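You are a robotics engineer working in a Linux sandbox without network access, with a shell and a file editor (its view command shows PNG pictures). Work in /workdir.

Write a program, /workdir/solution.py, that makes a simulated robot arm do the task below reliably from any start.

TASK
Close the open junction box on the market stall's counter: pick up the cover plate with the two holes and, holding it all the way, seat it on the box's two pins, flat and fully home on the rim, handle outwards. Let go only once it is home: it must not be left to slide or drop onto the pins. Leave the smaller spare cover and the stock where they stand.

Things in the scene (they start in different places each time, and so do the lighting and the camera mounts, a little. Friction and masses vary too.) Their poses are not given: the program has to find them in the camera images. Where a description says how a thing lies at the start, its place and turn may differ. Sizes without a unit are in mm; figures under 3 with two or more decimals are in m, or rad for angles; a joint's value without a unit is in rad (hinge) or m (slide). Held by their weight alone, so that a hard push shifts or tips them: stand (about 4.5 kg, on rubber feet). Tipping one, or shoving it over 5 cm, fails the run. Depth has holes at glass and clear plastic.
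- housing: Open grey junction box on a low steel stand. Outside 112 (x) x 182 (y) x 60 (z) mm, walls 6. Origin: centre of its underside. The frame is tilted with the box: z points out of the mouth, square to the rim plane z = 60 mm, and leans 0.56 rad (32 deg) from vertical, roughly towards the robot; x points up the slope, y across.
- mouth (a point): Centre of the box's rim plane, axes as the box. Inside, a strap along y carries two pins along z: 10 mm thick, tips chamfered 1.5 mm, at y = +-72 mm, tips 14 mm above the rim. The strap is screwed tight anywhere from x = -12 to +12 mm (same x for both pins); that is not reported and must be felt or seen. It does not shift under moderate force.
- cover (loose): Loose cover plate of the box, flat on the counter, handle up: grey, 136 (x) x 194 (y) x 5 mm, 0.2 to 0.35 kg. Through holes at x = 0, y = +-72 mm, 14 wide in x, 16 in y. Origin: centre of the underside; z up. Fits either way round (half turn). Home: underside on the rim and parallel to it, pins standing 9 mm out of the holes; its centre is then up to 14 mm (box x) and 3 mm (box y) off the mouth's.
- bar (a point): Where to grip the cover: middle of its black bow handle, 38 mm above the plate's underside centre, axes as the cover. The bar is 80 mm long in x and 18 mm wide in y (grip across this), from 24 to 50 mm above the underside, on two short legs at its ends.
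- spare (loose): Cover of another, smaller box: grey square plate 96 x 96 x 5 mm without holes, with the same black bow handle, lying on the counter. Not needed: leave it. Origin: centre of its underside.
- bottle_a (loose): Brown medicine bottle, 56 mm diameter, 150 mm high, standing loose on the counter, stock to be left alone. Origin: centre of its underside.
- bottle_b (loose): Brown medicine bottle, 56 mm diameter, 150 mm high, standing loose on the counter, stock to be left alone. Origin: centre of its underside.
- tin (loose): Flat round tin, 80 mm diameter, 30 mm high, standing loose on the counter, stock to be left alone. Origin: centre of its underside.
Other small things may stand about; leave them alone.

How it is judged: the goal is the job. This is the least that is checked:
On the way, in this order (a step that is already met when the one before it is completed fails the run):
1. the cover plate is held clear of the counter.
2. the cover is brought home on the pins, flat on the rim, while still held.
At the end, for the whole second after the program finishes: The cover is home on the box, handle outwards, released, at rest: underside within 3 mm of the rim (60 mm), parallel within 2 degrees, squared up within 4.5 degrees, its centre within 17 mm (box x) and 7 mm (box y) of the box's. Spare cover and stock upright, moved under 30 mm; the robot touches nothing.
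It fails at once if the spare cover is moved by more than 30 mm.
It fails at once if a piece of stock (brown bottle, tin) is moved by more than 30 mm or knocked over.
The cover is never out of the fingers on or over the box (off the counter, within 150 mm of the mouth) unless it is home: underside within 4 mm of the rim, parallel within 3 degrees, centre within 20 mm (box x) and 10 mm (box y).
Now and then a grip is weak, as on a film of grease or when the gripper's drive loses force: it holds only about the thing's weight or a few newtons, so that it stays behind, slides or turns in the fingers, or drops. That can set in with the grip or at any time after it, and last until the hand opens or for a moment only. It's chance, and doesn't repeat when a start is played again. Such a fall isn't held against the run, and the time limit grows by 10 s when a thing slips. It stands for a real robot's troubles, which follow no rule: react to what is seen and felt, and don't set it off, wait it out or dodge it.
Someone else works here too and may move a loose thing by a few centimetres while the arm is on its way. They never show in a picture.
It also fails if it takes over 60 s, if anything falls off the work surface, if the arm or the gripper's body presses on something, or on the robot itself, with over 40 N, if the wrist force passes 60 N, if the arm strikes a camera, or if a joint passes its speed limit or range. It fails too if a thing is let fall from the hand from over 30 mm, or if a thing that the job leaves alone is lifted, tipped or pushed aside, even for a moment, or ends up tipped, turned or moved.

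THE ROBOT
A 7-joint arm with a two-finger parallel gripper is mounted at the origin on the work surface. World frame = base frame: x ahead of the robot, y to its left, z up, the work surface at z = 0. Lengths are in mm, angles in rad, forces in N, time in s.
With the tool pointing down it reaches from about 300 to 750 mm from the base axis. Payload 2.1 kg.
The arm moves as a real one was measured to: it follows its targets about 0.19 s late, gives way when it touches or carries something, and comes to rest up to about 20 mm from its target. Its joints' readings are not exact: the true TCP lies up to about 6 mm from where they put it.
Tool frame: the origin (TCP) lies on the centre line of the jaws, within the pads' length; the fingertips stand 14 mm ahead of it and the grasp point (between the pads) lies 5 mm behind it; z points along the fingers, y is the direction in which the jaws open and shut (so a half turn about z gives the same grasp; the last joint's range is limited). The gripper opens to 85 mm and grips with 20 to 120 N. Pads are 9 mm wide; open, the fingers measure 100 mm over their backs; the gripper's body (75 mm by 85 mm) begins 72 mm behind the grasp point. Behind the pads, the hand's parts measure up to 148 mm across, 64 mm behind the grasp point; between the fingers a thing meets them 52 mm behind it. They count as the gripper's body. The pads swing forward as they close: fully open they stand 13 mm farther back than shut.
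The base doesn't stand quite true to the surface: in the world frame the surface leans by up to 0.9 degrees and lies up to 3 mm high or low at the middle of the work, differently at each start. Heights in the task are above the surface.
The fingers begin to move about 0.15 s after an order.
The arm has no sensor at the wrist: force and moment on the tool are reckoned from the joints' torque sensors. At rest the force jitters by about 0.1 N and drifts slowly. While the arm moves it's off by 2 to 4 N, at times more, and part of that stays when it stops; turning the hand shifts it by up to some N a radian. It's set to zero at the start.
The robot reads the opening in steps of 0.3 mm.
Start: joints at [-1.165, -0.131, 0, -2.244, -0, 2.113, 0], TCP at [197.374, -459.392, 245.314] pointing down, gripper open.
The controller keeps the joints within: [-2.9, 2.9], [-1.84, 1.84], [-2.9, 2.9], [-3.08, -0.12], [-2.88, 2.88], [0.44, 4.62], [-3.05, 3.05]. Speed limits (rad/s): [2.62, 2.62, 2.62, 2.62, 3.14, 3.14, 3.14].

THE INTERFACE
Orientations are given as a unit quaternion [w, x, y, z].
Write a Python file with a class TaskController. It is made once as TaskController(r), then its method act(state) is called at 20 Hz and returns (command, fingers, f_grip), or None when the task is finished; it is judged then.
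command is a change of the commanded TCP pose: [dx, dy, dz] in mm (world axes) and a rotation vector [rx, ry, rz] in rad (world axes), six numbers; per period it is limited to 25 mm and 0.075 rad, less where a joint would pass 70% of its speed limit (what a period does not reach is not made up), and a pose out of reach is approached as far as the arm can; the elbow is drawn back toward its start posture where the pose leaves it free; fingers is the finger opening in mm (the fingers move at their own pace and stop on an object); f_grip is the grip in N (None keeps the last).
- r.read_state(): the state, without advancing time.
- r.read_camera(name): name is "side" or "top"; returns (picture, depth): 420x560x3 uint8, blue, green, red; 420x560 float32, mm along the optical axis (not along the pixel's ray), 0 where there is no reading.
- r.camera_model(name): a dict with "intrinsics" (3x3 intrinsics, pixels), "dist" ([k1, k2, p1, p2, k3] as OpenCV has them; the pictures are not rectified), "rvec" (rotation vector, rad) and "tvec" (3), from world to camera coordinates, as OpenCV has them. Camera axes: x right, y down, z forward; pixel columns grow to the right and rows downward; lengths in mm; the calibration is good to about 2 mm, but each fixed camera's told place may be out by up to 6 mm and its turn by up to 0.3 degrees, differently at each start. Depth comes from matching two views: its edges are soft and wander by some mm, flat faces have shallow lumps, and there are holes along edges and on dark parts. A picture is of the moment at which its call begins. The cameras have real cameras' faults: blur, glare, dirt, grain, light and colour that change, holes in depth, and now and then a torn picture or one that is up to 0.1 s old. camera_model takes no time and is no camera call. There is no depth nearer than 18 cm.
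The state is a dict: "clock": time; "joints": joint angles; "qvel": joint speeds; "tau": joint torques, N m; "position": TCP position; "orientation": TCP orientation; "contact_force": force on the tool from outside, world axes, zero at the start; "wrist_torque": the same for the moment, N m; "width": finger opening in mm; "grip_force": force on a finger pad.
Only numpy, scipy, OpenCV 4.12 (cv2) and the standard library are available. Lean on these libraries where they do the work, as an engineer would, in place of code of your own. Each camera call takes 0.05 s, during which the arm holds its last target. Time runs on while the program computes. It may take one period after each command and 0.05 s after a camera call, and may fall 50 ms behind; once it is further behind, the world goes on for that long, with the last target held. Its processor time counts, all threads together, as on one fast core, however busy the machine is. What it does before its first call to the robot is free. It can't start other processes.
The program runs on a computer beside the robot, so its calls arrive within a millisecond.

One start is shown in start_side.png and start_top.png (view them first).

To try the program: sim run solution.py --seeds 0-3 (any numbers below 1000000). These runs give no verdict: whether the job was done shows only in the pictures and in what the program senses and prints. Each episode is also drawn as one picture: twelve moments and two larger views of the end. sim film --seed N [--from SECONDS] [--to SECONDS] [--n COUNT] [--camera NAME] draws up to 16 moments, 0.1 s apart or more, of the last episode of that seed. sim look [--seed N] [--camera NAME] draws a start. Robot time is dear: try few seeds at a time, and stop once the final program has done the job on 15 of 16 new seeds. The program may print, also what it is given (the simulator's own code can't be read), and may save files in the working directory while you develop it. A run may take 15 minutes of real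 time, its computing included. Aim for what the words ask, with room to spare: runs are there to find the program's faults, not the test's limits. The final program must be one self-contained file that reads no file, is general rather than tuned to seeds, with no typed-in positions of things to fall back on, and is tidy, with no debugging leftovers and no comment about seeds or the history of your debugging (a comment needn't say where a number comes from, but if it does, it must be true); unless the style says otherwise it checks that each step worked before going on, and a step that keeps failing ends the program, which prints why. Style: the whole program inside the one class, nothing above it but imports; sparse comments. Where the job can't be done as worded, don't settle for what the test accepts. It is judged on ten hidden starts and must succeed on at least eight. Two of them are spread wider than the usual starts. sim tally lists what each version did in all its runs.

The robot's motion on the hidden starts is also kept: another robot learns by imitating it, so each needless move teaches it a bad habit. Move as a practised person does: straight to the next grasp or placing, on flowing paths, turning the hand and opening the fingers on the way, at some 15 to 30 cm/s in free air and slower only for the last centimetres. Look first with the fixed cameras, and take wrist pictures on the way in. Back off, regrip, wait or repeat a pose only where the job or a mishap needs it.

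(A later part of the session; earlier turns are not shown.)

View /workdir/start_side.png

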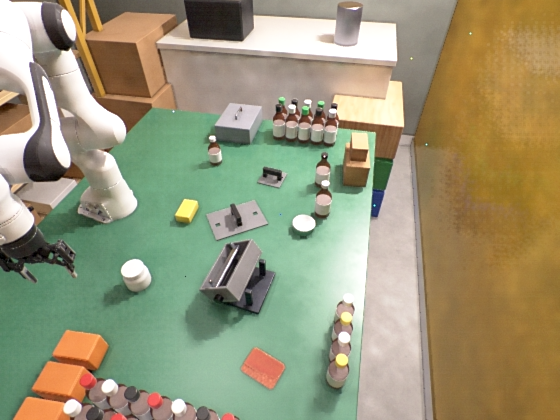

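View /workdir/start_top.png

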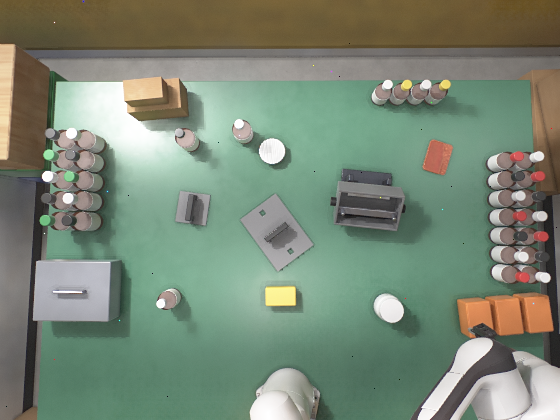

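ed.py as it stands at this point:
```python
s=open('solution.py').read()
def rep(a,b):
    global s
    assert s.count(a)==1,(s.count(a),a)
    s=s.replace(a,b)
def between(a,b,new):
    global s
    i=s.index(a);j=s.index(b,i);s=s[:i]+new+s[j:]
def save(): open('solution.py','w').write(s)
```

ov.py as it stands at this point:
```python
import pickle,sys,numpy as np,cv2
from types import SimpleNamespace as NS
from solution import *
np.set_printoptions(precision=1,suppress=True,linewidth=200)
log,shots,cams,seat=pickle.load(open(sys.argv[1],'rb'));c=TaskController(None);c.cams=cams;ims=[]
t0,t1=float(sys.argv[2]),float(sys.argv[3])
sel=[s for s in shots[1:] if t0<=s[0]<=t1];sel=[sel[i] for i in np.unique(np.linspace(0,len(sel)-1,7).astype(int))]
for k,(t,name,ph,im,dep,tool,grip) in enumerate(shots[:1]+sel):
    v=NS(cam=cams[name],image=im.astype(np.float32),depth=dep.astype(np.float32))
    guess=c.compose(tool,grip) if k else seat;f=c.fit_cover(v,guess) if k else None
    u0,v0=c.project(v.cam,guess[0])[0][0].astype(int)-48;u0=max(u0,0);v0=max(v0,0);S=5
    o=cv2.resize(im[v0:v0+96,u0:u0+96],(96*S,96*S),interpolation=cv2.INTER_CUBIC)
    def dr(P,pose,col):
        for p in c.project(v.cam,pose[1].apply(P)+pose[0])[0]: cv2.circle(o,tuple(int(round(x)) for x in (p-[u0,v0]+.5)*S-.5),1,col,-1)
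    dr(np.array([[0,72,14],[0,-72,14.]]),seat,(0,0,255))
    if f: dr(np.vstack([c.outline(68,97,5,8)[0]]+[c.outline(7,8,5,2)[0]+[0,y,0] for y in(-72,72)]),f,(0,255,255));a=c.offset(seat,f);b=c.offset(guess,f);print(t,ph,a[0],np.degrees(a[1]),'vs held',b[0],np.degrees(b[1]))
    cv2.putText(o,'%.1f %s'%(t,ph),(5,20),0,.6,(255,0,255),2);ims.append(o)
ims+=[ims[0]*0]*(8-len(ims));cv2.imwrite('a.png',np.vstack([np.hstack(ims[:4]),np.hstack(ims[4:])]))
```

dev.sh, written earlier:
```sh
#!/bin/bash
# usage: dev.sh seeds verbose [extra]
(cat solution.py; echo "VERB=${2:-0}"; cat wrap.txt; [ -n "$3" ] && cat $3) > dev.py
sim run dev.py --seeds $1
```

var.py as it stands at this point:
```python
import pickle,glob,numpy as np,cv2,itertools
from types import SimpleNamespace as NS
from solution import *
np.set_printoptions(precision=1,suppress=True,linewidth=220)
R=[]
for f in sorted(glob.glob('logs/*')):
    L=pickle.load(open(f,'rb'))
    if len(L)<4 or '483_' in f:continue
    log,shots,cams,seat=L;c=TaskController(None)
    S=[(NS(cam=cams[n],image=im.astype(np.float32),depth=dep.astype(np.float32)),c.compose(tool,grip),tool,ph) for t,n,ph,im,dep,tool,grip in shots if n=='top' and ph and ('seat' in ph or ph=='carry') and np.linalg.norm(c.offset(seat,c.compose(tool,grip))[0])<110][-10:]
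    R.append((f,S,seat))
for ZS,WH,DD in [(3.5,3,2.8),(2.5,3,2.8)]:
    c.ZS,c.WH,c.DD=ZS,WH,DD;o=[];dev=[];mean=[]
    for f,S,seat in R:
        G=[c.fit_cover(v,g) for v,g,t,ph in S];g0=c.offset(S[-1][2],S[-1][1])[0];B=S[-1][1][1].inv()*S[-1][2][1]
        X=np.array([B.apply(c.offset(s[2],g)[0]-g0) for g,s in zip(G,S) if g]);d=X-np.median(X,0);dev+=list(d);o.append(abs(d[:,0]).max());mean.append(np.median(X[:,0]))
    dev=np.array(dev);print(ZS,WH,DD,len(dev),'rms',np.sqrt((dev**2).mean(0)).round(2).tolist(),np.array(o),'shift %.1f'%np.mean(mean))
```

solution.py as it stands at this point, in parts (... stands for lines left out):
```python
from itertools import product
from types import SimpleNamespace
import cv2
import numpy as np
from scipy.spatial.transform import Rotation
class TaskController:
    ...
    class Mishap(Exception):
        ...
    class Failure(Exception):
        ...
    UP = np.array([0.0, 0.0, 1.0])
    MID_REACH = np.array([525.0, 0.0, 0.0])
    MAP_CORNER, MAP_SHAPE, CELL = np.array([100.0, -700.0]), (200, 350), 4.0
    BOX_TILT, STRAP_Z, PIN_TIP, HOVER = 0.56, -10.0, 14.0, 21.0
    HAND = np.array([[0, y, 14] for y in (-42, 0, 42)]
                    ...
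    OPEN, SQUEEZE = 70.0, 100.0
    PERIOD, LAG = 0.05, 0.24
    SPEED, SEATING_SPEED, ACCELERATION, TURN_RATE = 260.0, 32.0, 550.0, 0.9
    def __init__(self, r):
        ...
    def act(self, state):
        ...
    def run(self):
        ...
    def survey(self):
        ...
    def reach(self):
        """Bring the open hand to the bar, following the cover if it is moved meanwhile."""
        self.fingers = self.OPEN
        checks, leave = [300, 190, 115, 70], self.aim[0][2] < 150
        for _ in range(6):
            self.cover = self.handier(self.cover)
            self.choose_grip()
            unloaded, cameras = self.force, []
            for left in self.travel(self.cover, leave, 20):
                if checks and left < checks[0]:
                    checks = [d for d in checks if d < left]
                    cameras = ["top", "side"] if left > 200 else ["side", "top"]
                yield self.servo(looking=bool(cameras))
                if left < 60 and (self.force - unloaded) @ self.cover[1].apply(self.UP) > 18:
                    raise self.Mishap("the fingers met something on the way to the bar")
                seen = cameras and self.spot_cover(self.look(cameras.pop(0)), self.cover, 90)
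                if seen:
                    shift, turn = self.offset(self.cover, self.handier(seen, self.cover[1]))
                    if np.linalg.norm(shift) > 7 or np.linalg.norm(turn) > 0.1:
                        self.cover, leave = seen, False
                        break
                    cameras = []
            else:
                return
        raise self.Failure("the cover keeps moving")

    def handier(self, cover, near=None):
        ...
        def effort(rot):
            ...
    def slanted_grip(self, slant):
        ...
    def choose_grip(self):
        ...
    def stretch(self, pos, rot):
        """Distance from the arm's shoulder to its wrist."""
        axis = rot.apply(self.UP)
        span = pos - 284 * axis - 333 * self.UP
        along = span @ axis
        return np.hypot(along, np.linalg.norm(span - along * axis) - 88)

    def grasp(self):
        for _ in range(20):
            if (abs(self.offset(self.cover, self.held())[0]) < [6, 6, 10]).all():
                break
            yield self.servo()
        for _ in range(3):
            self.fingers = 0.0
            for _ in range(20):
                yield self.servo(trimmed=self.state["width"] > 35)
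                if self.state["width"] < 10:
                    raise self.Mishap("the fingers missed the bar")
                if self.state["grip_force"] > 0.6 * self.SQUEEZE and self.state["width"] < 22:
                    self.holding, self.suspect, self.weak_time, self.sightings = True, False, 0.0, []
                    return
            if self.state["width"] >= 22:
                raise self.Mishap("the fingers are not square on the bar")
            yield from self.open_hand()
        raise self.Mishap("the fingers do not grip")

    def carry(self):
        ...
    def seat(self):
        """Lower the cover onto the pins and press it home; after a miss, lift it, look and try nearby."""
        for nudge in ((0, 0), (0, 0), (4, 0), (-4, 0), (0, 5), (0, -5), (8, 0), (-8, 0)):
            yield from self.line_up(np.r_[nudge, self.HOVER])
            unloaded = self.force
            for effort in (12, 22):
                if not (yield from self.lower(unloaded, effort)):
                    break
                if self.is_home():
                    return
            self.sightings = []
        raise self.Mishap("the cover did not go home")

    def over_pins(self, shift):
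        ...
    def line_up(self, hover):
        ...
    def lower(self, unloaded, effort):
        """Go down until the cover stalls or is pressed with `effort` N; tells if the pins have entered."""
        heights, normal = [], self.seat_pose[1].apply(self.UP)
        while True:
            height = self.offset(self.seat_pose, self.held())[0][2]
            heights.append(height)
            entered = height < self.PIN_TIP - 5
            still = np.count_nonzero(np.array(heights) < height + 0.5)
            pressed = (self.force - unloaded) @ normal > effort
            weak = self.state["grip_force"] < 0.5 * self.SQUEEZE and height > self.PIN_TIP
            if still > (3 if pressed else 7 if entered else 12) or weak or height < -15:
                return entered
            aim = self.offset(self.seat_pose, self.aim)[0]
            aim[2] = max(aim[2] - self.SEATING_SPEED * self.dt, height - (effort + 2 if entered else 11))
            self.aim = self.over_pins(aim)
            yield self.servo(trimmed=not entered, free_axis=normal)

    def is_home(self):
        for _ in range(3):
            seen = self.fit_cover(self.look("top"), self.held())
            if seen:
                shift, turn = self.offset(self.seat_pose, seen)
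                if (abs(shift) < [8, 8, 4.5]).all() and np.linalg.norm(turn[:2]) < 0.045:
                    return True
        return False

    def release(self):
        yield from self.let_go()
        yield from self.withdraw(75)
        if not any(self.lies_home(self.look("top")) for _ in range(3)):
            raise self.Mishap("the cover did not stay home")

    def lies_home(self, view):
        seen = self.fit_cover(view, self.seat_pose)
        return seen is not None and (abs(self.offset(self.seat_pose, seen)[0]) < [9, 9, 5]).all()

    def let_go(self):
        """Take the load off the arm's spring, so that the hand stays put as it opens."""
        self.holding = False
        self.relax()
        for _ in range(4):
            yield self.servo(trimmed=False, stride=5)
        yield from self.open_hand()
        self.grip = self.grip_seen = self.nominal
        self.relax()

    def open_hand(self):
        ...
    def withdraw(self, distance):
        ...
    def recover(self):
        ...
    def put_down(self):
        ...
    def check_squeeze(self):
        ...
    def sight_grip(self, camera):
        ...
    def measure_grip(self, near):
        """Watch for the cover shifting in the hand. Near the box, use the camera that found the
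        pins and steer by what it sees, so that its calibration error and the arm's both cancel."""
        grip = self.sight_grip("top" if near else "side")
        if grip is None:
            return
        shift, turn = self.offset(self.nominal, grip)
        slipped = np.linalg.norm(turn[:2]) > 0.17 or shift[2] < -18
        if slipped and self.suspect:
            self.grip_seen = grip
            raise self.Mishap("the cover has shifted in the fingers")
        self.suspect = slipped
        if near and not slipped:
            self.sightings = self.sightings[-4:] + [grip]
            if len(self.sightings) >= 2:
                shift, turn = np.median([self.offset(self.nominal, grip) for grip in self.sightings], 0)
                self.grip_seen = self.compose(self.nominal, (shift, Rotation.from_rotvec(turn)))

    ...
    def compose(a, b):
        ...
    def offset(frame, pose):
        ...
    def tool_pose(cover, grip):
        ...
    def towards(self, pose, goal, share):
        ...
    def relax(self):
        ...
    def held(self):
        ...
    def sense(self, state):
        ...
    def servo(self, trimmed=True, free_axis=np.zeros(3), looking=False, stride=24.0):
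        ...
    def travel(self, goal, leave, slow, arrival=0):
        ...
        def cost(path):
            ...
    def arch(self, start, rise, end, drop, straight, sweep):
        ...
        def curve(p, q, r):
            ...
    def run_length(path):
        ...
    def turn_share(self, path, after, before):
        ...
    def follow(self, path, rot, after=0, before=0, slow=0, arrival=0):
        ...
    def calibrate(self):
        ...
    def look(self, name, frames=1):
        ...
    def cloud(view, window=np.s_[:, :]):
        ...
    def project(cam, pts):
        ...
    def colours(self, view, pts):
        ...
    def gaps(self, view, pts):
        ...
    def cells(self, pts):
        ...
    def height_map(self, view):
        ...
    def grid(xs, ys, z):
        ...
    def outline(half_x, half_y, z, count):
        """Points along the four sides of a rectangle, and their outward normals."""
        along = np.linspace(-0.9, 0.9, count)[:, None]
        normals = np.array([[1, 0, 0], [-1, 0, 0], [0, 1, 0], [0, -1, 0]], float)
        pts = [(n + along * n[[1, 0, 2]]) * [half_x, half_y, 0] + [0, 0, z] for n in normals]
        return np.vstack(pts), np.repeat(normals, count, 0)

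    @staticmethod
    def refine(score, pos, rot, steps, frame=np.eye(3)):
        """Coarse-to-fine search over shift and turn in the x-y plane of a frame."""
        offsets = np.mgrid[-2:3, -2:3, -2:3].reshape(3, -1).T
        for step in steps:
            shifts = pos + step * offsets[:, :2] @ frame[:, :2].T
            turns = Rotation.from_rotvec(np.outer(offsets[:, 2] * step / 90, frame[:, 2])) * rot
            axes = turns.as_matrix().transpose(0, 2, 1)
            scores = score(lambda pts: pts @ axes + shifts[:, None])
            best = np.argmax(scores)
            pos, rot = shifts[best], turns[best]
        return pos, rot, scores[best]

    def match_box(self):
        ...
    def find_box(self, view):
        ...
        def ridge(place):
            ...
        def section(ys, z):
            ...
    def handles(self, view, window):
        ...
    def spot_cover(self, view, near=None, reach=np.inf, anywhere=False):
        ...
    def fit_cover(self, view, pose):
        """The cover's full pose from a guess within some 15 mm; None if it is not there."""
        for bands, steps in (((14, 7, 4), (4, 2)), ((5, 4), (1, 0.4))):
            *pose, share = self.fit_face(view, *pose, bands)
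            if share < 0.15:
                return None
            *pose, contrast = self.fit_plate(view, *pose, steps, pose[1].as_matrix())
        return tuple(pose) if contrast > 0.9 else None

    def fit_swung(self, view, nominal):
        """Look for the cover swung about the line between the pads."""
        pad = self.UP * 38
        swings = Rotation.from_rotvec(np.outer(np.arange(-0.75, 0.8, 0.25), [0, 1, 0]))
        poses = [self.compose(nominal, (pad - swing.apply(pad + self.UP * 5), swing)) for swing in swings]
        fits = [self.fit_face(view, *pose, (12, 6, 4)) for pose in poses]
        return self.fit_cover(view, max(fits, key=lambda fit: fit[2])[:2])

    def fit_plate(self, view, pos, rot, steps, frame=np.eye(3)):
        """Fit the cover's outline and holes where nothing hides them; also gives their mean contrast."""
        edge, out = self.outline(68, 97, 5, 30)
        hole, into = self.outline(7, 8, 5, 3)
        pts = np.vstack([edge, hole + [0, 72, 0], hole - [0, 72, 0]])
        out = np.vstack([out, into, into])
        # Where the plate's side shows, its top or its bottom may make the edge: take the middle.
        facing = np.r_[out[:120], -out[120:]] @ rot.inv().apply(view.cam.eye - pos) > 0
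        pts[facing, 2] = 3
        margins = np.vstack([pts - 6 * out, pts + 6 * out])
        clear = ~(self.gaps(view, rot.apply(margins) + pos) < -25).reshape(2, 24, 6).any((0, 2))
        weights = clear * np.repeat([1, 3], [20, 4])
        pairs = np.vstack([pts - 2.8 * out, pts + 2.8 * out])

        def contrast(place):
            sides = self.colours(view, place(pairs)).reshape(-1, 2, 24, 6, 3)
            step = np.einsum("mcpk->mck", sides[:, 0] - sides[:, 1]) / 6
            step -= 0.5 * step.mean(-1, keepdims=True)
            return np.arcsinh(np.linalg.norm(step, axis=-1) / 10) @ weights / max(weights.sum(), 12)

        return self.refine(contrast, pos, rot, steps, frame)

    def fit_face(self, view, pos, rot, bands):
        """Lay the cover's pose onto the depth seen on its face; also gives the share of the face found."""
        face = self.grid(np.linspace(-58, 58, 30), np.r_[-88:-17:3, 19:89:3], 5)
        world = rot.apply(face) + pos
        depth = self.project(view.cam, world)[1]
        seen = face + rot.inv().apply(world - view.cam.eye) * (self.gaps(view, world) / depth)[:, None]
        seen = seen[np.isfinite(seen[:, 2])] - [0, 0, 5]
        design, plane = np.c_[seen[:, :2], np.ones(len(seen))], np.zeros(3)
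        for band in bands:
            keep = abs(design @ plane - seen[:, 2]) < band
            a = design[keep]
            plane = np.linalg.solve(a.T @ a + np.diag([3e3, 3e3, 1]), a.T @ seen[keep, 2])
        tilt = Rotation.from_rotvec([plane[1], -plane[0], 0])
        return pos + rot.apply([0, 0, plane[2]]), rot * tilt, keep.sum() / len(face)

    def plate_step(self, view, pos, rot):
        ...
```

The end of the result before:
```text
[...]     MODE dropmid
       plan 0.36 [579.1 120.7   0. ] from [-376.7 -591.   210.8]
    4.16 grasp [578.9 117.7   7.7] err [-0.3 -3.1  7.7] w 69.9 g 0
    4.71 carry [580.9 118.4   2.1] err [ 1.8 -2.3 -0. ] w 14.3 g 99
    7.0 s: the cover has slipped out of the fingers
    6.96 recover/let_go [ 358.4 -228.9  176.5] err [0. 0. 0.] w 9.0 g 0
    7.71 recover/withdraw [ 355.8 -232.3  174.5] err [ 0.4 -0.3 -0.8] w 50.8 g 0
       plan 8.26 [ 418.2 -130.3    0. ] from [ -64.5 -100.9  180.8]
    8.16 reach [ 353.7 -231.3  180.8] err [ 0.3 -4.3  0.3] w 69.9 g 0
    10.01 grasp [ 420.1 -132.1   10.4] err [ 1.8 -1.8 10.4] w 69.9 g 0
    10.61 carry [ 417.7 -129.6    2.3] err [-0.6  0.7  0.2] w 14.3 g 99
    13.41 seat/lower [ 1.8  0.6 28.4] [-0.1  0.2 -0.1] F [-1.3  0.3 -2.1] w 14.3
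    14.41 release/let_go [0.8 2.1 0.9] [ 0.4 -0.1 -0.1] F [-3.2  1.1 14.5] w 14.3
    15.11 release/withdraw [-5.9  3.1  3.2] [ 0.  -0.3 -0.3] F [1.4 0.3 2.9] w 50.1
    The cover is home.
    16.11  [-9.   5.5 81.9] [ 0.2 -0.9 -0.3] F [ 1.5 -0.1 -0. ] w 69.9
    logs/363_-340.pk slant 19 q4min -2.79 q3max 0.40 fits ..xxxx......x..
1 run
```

```bash
cd /workdir; python3 - <<'E'
import ed
from ed import *
rep("((0, 0), (0, 0), (4, 0), (-4, 0), (0, 5), (0, -5), (8, 0), (-8, 0))","((0, 0), (0, 0), (3.5, 0), (-3.5, 0), (0, 5), (0, -5), (7, 0), (-7, 0))")
rep("for effort in (12, 22)","for effort in (10, 20)")
between("            pressed = (self.force","            self.aim = self.over_pins(aim)",'''            pressed = (self.force - unloaded) @ normal > (effort if entered else 6)
            weak = self.state["grip_force"] < 0.5 * self.SQUEEZE and height > self.PIN_TIP
            if still > (4 if pressed else 16) or weak or height < -15:
                return entered
            aim = self.offset(self.seat_pose, self.aim)[0]
            if not pressed and height - aim[2] < effort + 12:
                aim[2] -= self.SEATING_SPEED * self.dt
''')
between("    def is_home(self):","    def let_go",'''    def is_home(self):
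        """Look whether the cover lies flat on the rim; if so, that is where the pins are."""
        shift = np.r_[self.offset(self.seat_pose, self.held())[0][:2], 5] if self.holding else np.zeros(3)
        for attempt in range(4):
            seen = self.fit_cover(self.look("top" if attempt < 3 else "side"), self.over_pins(shift))
            if seen:
                place, turn = self.offset(self.seat_pose, seen)
                if (abs(place) < [12, 10, 4.5]).all() and np.linalg.norm(turn[:2]) < 0.045:
                    self.seat_pose = self.over_pins(place * [1, 1, 0])
                    return True
        return False

    def release(self):
        yield from self.let_go()
        yield from self.withdraw(75)
        if not self.is_home():
            raise self.Mishap("the cover did not stay home")

''')
rep('''        grip = self.sight_grip("top" if near else "side")
        if grip is None:
            return
''','''        camera = "top" if near and self.misses < 5 else "side"
        grip = self.sight_grip(camera)
        if camera == "top":
            self.misses = 0 if grip else self.misses + 1
        if grip is None:
            return
''')
rep("                    self.holding, self.suspect, self.weak_time, self.sightings = True, False, 0.0, []\n","""                    self.holding, self.suspect, self.weak_time = True, False, 0.0
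                    self.sightings, self.misses = [], 0
""")
rep("                        self.cover, leave = seen, False\n","                        self.cover, leave = seen, False\n")
rep("    def grasp(self):\n","    def grasp(self):\n        if self.cover[0][2] < 1:\n            self.free_spot = self.cover\n")
rep("or shift[2] < -18","or shift[2] < -18 or abs(shift[0]) > 30")
between("    def refine(","            turns = Rotation",'''    def refine(score, pos, rot, steps, frame=np.eye(3), scan=False):
        """Coarse-to-fine search over shift and turn in a frame's x-y plane, after a wide `scan` if asked."""
        grids = [3 * np.mgrid[-12:13, -4:5, 0:1]] * scan + [step * np.mgrid[-2:3, -2:3, -2:3] for step in steps]
        for grid in grids:
            offsets = grid.reshape(3, -1).T
            shifts = pos + offsets[:, :2] @ frame[:, :2].T
''')
rep("offsets[:, 2] * step / 90","offsets[:, 2] / 90")
rep("def fit_plate(self, view, pos, rot, steps, frame=np.eye(3)):","def fit_plate(self, view, pos, rot, steps, scan=False):")
rep("return self.refine(contrast, pos, rot, steps, frame)","return self.refine(contrast, pos, rot, steps, rot.as_matrix(), scan)")
rep("for bands, steps in (((14, 7, 4), (4, 2)), ((5, 4), (1, 0.4))):","for bands, steps, scan in (((14, 7, 4), (2.5,), True), ((5, 4), (1.1, 0.4), False)):")
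rep("steps, pose[1].as_matrix())","steps, scan)")
rep("from a guess within some 15 mm;","from a guess that is up to 35 mm out along the bar;")
save()
E
sed -i 's/in \[(3.5,3,2.8).*/in [(0,0,0)]:/; s/if len(L)<4 or/if len(L)<4 or f[5:9] in ("403_","615_","537_","491_","363_") or/' var.py; python3 var.py; sed 's/c.fit_cover(v,g)/c.fit_cover(v,(g[0]+g[1].apply([24,-6,4]),g[1]))/' var.py > var2.py; python3 var2.py;  python3 t.py | grep -v '^ ' | cut -c1-150
(echo "MODES={532:'pins',615:None}"; cat inj.txt) > x.txt; ./dev.sh 7-8 0 x.txt | grep -vE "let_go/open|drawn|0.00 reach|printed"
```

```text
0 0 0 108 rms [1.5, 0.48, 1.24] [ 4.7  0.6  1.5  1.1  0.3  1.8  0.4  0.2  0.2 12.6  0.5  0.7  1.8  0.7  4.   0.8  1.1  3. ] shift -0.7
0 0 0 108 rms [1.51, 0.5, 1.24] [ 4.7  1.   1.4  1.6  0.2  1.8  0.4  0.6  0.2 12.6  0.5  0.7  1.9  0.3  4.1  0.9  1.2  3. ] shift -0.7
0 [499.2 435.    0. ] [ 571.8 -375.6  103.9] 0.32 [-0.4 -0.3] [-0.4 -0.3] [-0.4 -0.3] 0.015 [ 0.2 -0.1] [ 0.2 -0.1] [ 0.2 -0.1] 0.016
1 [464.8 329.5   0. ] [ 411.2 -388.    99.2] 0.19 [ 0.1 -0.3] [ 0.1 -0.3] [ 0.1 -0.3] 0.016 [ 0.4 -0.3] [ 0.4 -0.3] [ 0.4 -0.3] 0.016
2 [528.3 347.7   0. ] [ 390.1 -209.   101.8] 0.18 [-0.3 -0.1] [-0.3 -0.1] [-0.3 -0.1] 0.015 [0.  0.4] [0.  0.4] [0.  0.4] 0.017
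3 [486.4 424.6   0. ] [ 535.8 -205.   100.6] 0.18 [-0.8 -0.1] [-0.8 -0.1] [-0.8 -0.1] 0.016 [ 0.7 -0.4] [ 0.7 -0.4] [ 0.7 -0.4] 0.019
4 [525.3 347.4   0. ] [ 595.3 -187.8   99.2] 0.18 [0.4 0.1] [0.4 0.1] [0.4 0.1] 0.015 [0.3 0.2] [0.3 0.2] [0.3 0.2] 0.017
5 [547.1  43.2   0. ] [ 482.8 -353.6   95.9] 0.18 [-0.4  0.2] [-0.4  0.2] [-0.4  0.2] 0.015 [-1.4  1.9] [-1.4  1.9] [-1.4  1.9] 0.017
6 [449.5 316.2   0. ] [ 615.3 -259.5   93.1] 0.18 [0.2 0.2] [0.2 0.2] [0.2 0.2] 0.015 [-0.3  0.2] [-0.3  0.2] [-0.3  0.2] 0.017
7 [505.8 126.2   0. ] [ 403.9 -230.8   96.1] 0.18 [ 0.4 -0.3] [ 0.4 -0.3] [ 0.4 -0.3] 0.016 [-0.1  0.1] [-0.1  0.1] [-0.1  0.1] 0.018
8 [544.5 -14.8   0. ] [ 532.  -246.6  102.1] 0.18 [ 0.4 -0.3] [ 0.4 -0.3] [ 0.4 -0.3] 0.019 [-0. -0.] [-0. -0.] [-0. -0.] 0.017
9 [500.8 328.    0. ] [ 530.4 -247.1   95.8] 0.19 [0.1 0.1] [0.1 0.1] [0.1 0.1] 0.016 [-0.5  0.3] [-0.5  0.3] [-0.5  0.3] 0.017
10 [645.7 143.2   0. ] [ 491.5 -264.9  103.8] 0.18 [-0.2 -0.3] [-0.2 -0.3] [-0.2 -0.3] 0.017 [ 0.8 -0.3] [ 0.8 -0.3] [ 0.8 -0.3] 0.019
11 [578.8 121.    0. ] [ 363.5 -340.1   93.5] 0.18 [ 0.2 -0.2] [ 0.2 -0.2] [ 0.2 -0.2] 0.017 [ 0.5 -0.3] [ 0.5 -0.3] [ 0.5 -0.3] 0.018
seed 7: ran (13.07 s, 0.12 s of it while the program computed)
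  peaks (forces smoothed over 0.04 s; joint_speed as a share of its limit): {'wrist_N': 11.74, 'joint_speed': 0.25}
    MODE None
       plan 0.33 [449.5 316.3   0. ] from [-248.8 -776.6  218.3]
    4.62 grasp [451.3 313.4   6.2] err [ 1.7 -2.9  6.2] w 69.9 g 0
    5.17 carry [451.6 316.1   2.7] err [ 2.  -0.1  0.6] w 14.6 g 99
    8.93 seat/lower [ 0.2  0.6 27.2] [ 0.1 -0.1 -0.3] F [-3.8  0.5 -2.8] w 14.6
    10.07 release/let_go [ 3.  -0.7 -0.4] [ 0.2 -0.1  0.1] F [-4.5  0.4 10.4] w 14.6
    10.72 release/withdraw [-0.6 -2.1  1.3] [-0.8 -0.   0.3] F [-0.9  0.7  1. ] w 50.5
    The cover is home.
    11.72  [-4.7 -0.7 80. ] [-0.6  0.1  0.2] F [0.1 1.  0.5] w 69.9
    logs/613_-258.pk slant 8 q4min -2.61 q3max 0.49 fits .........
seed 8: ran (13.73 s, 0.13 s of it while the program computed)
  peaks (forces smoothed over 0.04 s; joint_speed as a share of its limit): {'wrist_N': 10.46, 'joint_speed': 0.35}; upsets: ['cover was moved 16 mm at 2.5 s']
    MODE pins
       plan 0.33 [544.3 -14.8   0. ] from [-345.7 -451.3  207.1]
       plan 2.68 [553.6  -1.4   0. ] from [-57.4 -77.9  93.9]
    3.78 grasp [553.2  -3.8   7.1] err [-0.4 -2.4  7.1] w 69.9 g 0
    4.33 carry [555.8  -3.2   2.6] err [ 2.2 -1.7  0.5] w 14.6 g 99
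    7.18 seat/line_up [ 2.2  1.4 27.9] [0. 0. 0.] F [ 1.2  1.4 -3.3] w 14.6
    7.23 seat/lower [ 1.8  0.8 26. ] [ 0. -0.  0.] F [ 1.3  0.9 -4.7] w 14.6
    7.93 seat/line_up [ 1.  -0.4 13. ] [ 0.1 -0.2  0. ] F [0.5 2.8 6. ] w 14.6
    9.23 seat/lower [ 1.6 -0.7 20.9] [-0.1 -0.4  0.1] F [ 2.1  0.9 -5.2] w 14.6
    10.73 release/let_go [ 0.4 -0.  -0.7] [-0.   0.8 -0.1] F [-2.   3.   7.7] w 14.6
    11.38 release/withdraw [1.9 0.7 1.9] [-0.3  1.   0.6] F [ 3.4  2.1 -1.3] w 50.5
    The cover is home.
    12.38  [ 3.8  4.7 80. ] [-0.2  0.8  0.6] F [ 3.2  1.5 -0.6] w 69.9
    logs/528_-247.pk slant 12 q4min -2.55 q3max 0.36 fits ..............
2 run
```

```bash
cd /workdir; cat >> var.py <<'E'
for f,S,seat in R:
    G=[c.fit_cover(v,g) for v,g,t,ph in S];X=np.array([c.offset(s[1],g)[0] for g,s in zip(G,S) if g]);
    if np.ptp(X[:,0])>3.5:
        print(f,[(round(c.offset(seat,s[1])[0][2]),round(x[0],1),round(x[2],1)) for s,x in zip(S,X.tolist())])
E
python3 var.py
```

```text
0 0 0 117 rms [1.47, 0.47, 1.19] [ 4.7  0.6  1.5  1.1  0.3  1.8  0.4  0.7  0.2 12.6  0.5  0.7  1.8  0.7  4.   0.8  1.1  2.8  3. ] shift -0.6
logs/391_-209.pk [(93, 0.4, -0.5), (69, -0.0, -0.2), (48, -0.7, -0.5), (39, -1.4, 0.2), (28, -1.6, -0.0), (1, -6.0, -0.1)]
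logs/404_-231.pk [(98, 2.3, 0.3), (76, -1.1, -0.7), (40, 0.4, -0.2), (26, -1.6, 0.4), (1, -1.5, 0.1)]
logs/536_-205.pk [(107, 11.3, 0.4), (73, -1.2, -0.1), (48, -1.2, -0.1), (41, -0.7, -0.2), (29, -1.1, -0.2), (23, -0.7, -0.1), (2, -1.6, -0.0)]
logs/588_-239.pk [(105, 3.7, -0.9), (63, 3.4, -1.1), (34, 1.4, -1.2), (24, -1.1, -0.5), (2, -4.9, -0.0)]
logs/599_-279.pk [(25, 1.1, 0.1), (21, 3.4, -0.2), (22, 3.0, -0.2), (22, 2.6, 0.1), (21, 0.4, -0.3), (20, 0.0, -0.2), (20, -0.7, -0.3), (20, -0.4, 0.0), (20, -0.4, 0.2), (2, -0.8, 0.4)]
logs/613_-258.pk [(88, 0.7, 0.3), (43, -0.7, -0.9), (32, -0.7, -0.7), (0, -3.0, -0.2)]
logs/625_-211.pk [(80, 5.6, -0.4), (43, 3.7, -0.9), (30, -0.7, -0.6), (2, -1.4, -0.3)]
```

```bash
cd /workdir; python3 ov.py logs/391_-209.pk 8.6 13; cp a.png b.png;  python3 ov.py logs/588_-239.pk 7.2 13; python3 -c "
import cv2,numpy as np;cv2.imwrite('a.png',np.vstack([cv2.imread('b.png'),cv2.imread('a.png')]))"
```

View /workdir/a.png

```text
8.8333 carry [-3.2  7.4 68.4] [ 0.6  0.5 -1.6] vs held [-0.   1.9 -0.2] [ 0.5  0.6 -1.1]
9.0833 carry [-3.5  1.  47.3] [-0.6  0.4  0.5] vs held [-0.7  0.3 -0.5] [-0.2 -0.5  0.3]
9.3333 carry [-0.5 -1.9 39.3] [-0.5  0.3  0.2] vs held [-1.4 -0.7  0.2] [-0.1  0.1 -0. ]
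9.5833 carry [-2.3  0.4 27.8] [-0.4 -0.   0.3] vs held [-1.6  0.  -0. ] [-0.4 -0.2  0.3]
10.5333 seat/lower [-4.8  0.9  0.7] [-0.2 -0.1 -1. ] vs held [-6.  -0.4 -0.1] [-0.5 -0.1 -0.9]
7.2 carry [ -3.1  22.  103.8] [-0.4 -0.9 -4.8] vs held [ 3.7  1.9 -0.9] [ 0.5 -1.3 -0. ]
7.55 carry [ 0.2  9.2 62.1] [ 0.7 -0.9 -0.7] vs held [ 3.4  1.6 -1.1] [ 0.8 -1.1  0. ]
7.9 carry [ 3.   3.8 32.9] [ 0.6 -0.5 -0.5] vs held [ 1.4  0.7 -1.2] [ 0.8 -0.8 -0.3]
8.25 seat/line_up [ 0.6  0.6 23.9] [-0.1  0.7  0.2] vs held [-1.1  0.4 -0.5] [-0.3  1.   0.3]
9.3 seat/lower [-4.7 -0.6  1.6] [-0.1  0.8 -0.9] vs held [-4.9 -0.  -0. ] [-0.2  0.9 -1.1]
```

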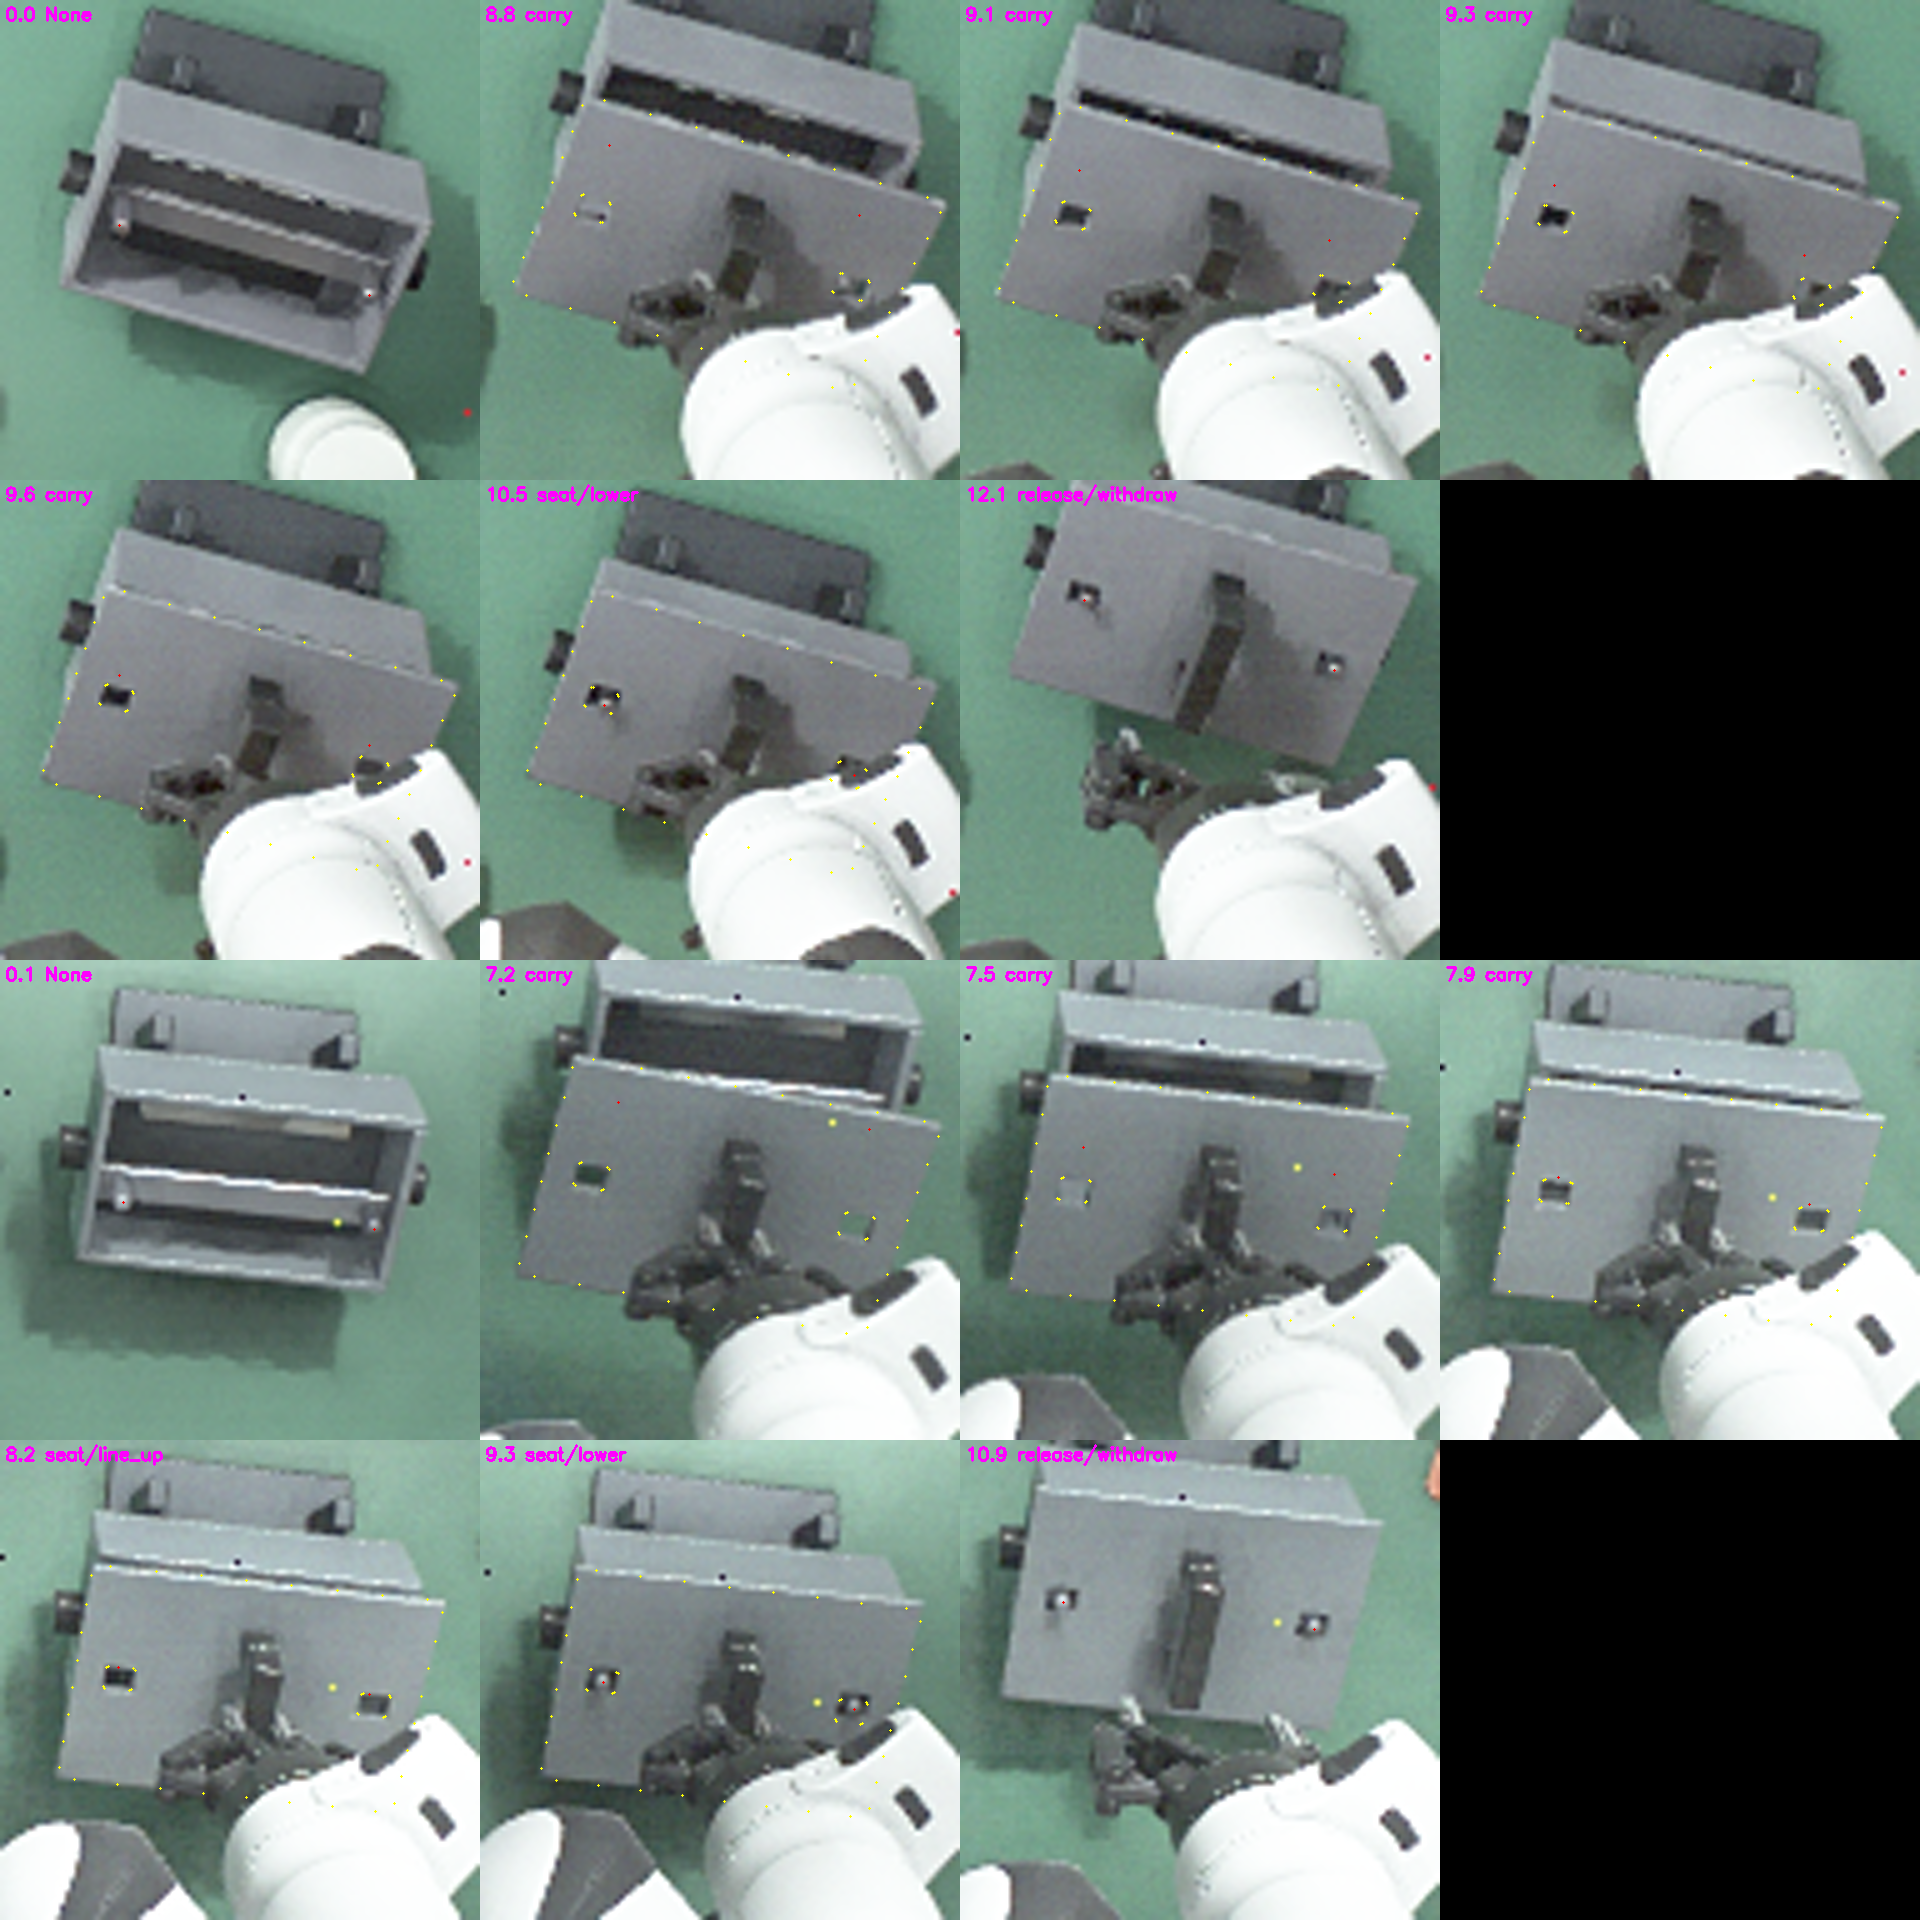

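```bash
cd /workdir; cp solution.py keep1.py; python3 - <<'E'
import ed
from ed import *
between("        # Where the plate's side shows","    def fit_face",'''        facing = np.r_[out[:120], -out[120:]] @ rot.inv().apply(view.cam.eye - pos) > 0
        pts[facing, 2] = self.ZS
        margins = np.vstack([pts - 6 * out, pts + 6 * out])
        clear = ~(self.gaps(view, rot.apply(margins) + pos) < -25).reshape(2, 24, 6).any((0, 2))
        weights = clear * np.repeat([1, self.WH], [20, 4])
        probes = np.vstack([pts + d * out for d in (self.DD, -self.DD, -self.DD-5)])

        def contrast(place):
            colours = np.einsum("mdcpk->mdck", self.colours(view, place(probes)).reshape(-1, 3, 24, 6, 3)) / 6
            steps = np.diff(colours, axis=1)
            across, within = np.linalg.norm(steps - 0.5 * steps.mean(-1, keepdims=True), axis=-1).transpose(1, 0, 2)
            return np.arcsinh(np.maximum(across - self.PEN * within,0) / 10) @ weights / max(weights.sum(), 12)

        return self.refine(contrast, pos, rot, steps, rot.as_matrix(), scan)

''')
rep("        out = np.vstack([out, into, into])","        out = np.vstack([out, -into, -into])")
rep("np.r_[out[:120], -out[120:]] @","out @")
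save()
E
python3 - <<'E'
s=open('/workdir/var.py').read()
s=s[:s.index("for ZS")]+'''for ZS,WH,DD,PEN in [(3,3,2.8,0),(5,3,2.2,1),(4,3,2.2,1),(4,3,2.2,.6),(4,1.5,2.2,1),(4,3,2.8,1),(5,2,1.8,1),(3,3,2.2,1)]:
    c.ZS,c.WH,c.DD,c.PEN=ZS,WH,DD,PEN;o=[];dev=[];mean=[];home=[];miss=0
    for f,S,seat in R:
        G=[c.fit_cover(v,g) for v,g,t,ph in S];g0=c.offset(S[-1][2],S[-1][1])[0];B=S[-1][1][1].inv()*S[-1][2][1];miss+=sum(g is None for g in G)
        X=np.array([B.apply(c.offset(s[2],g)[0]-g0) for g,s in zip(G,S) if g]);d=X-np.median(X,0);dev+=list(d);o.append(abs(d[:,0]).max());mean.append(np.median(X[:,0]))
    dev=np.array(dev);print(ZS,WH,DD,PEN,miss,'rms',np.sqrt((np.minimum(dev**2,25)).mean(0)).round(2).tolist(),np.array(o),'shift %.1f sd %.1f'%(np.mean(mean),np.std(mean)))
'''
open('/workdir/var.py','w').write(s)
E
python3 var.py
```

```text
3 3 2.8 0 0 rms [1.01, 0.47, 0.84] [ 4.7  0.6  1.5  1.1  0.3  1.8  0.4  0.7  0.2 12.6  0.5  0.7  1.8  0.7  4.   0.8  1.1  2.8  3. ] shift -0.6 sd 0.5
5 3 2.2 1 0 rms [1.22, 0.46, 0.84] [ 4.4  0.7  0.7  0.8  0.7  2.   0.5  0.4  0.4 13.   0.8  0.7  2.8  2.5  4.7  0.9  2.5  2.6  3.3] shift -0.3 sd 0.8
4 3 2.2 1 0 rms [1.26, 0.48, 0.84] [ 4.7  0.8  0.7  0.7  0.4  2.2  0.4  0.4  0.  12.9  0.6  0.7  3.6  2.3  4.6  1.2  2.6  2.6  3.1] shift -0.6 sd 0.8
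4 3 2.2 0.6 0 rms [1.18, 0.47, 0.84] [ 4.5  0.8  2.1  0.8  0.4  2.2  0.4  0.4  0.3 12.9  0.6  0.9  2.4  2.8  3.8  1.2  2.6  2.5  3.2] shift -0.5 sd 0.8
4 1.5 2.2 1 0 rms [1.37, 0.46, 0.84] [18.   0.9  1.   0.7  0.3  2.6  0.4  0.7  0.3 12.9  0.8  0.6  3.1 10.7  3.7  1.2  2.8  2.6  3.9] shift -0.3 sd 0.9
4 3 2.8 1 0 rms [1.19, 0.48, 0.84] [ 4.5  0.4  0.7  0.7  0.2  2.   0.9  0.4  0.3 13.1  1.   1.   1.4  2.   3.4  1.   2.5  2.3  4.5] shift -0.7 sd 1.0
5 2 1.8 1 0 rms [1.36, 0.45, 0.84] [17.9  1.2  2.2  1.2  0.4  2.4  0.4  0.7  0.2 13.   0.5  0.5  3.6  2.3  4.8  1.6  2.8  3.   3.7] shift -0.1 sd 1.0
3 3 2.2 1 0 rms [1.24, 0.46, 0.84] [ 4.9  0.7  0.9  0.7  0.3  2.5  0.5  0.4  0.6 12.9  0.8  0.7  3.3  2.3  4.3  0.7  2.8  2.5  4. ] shift -0.7 sd 0.7
```

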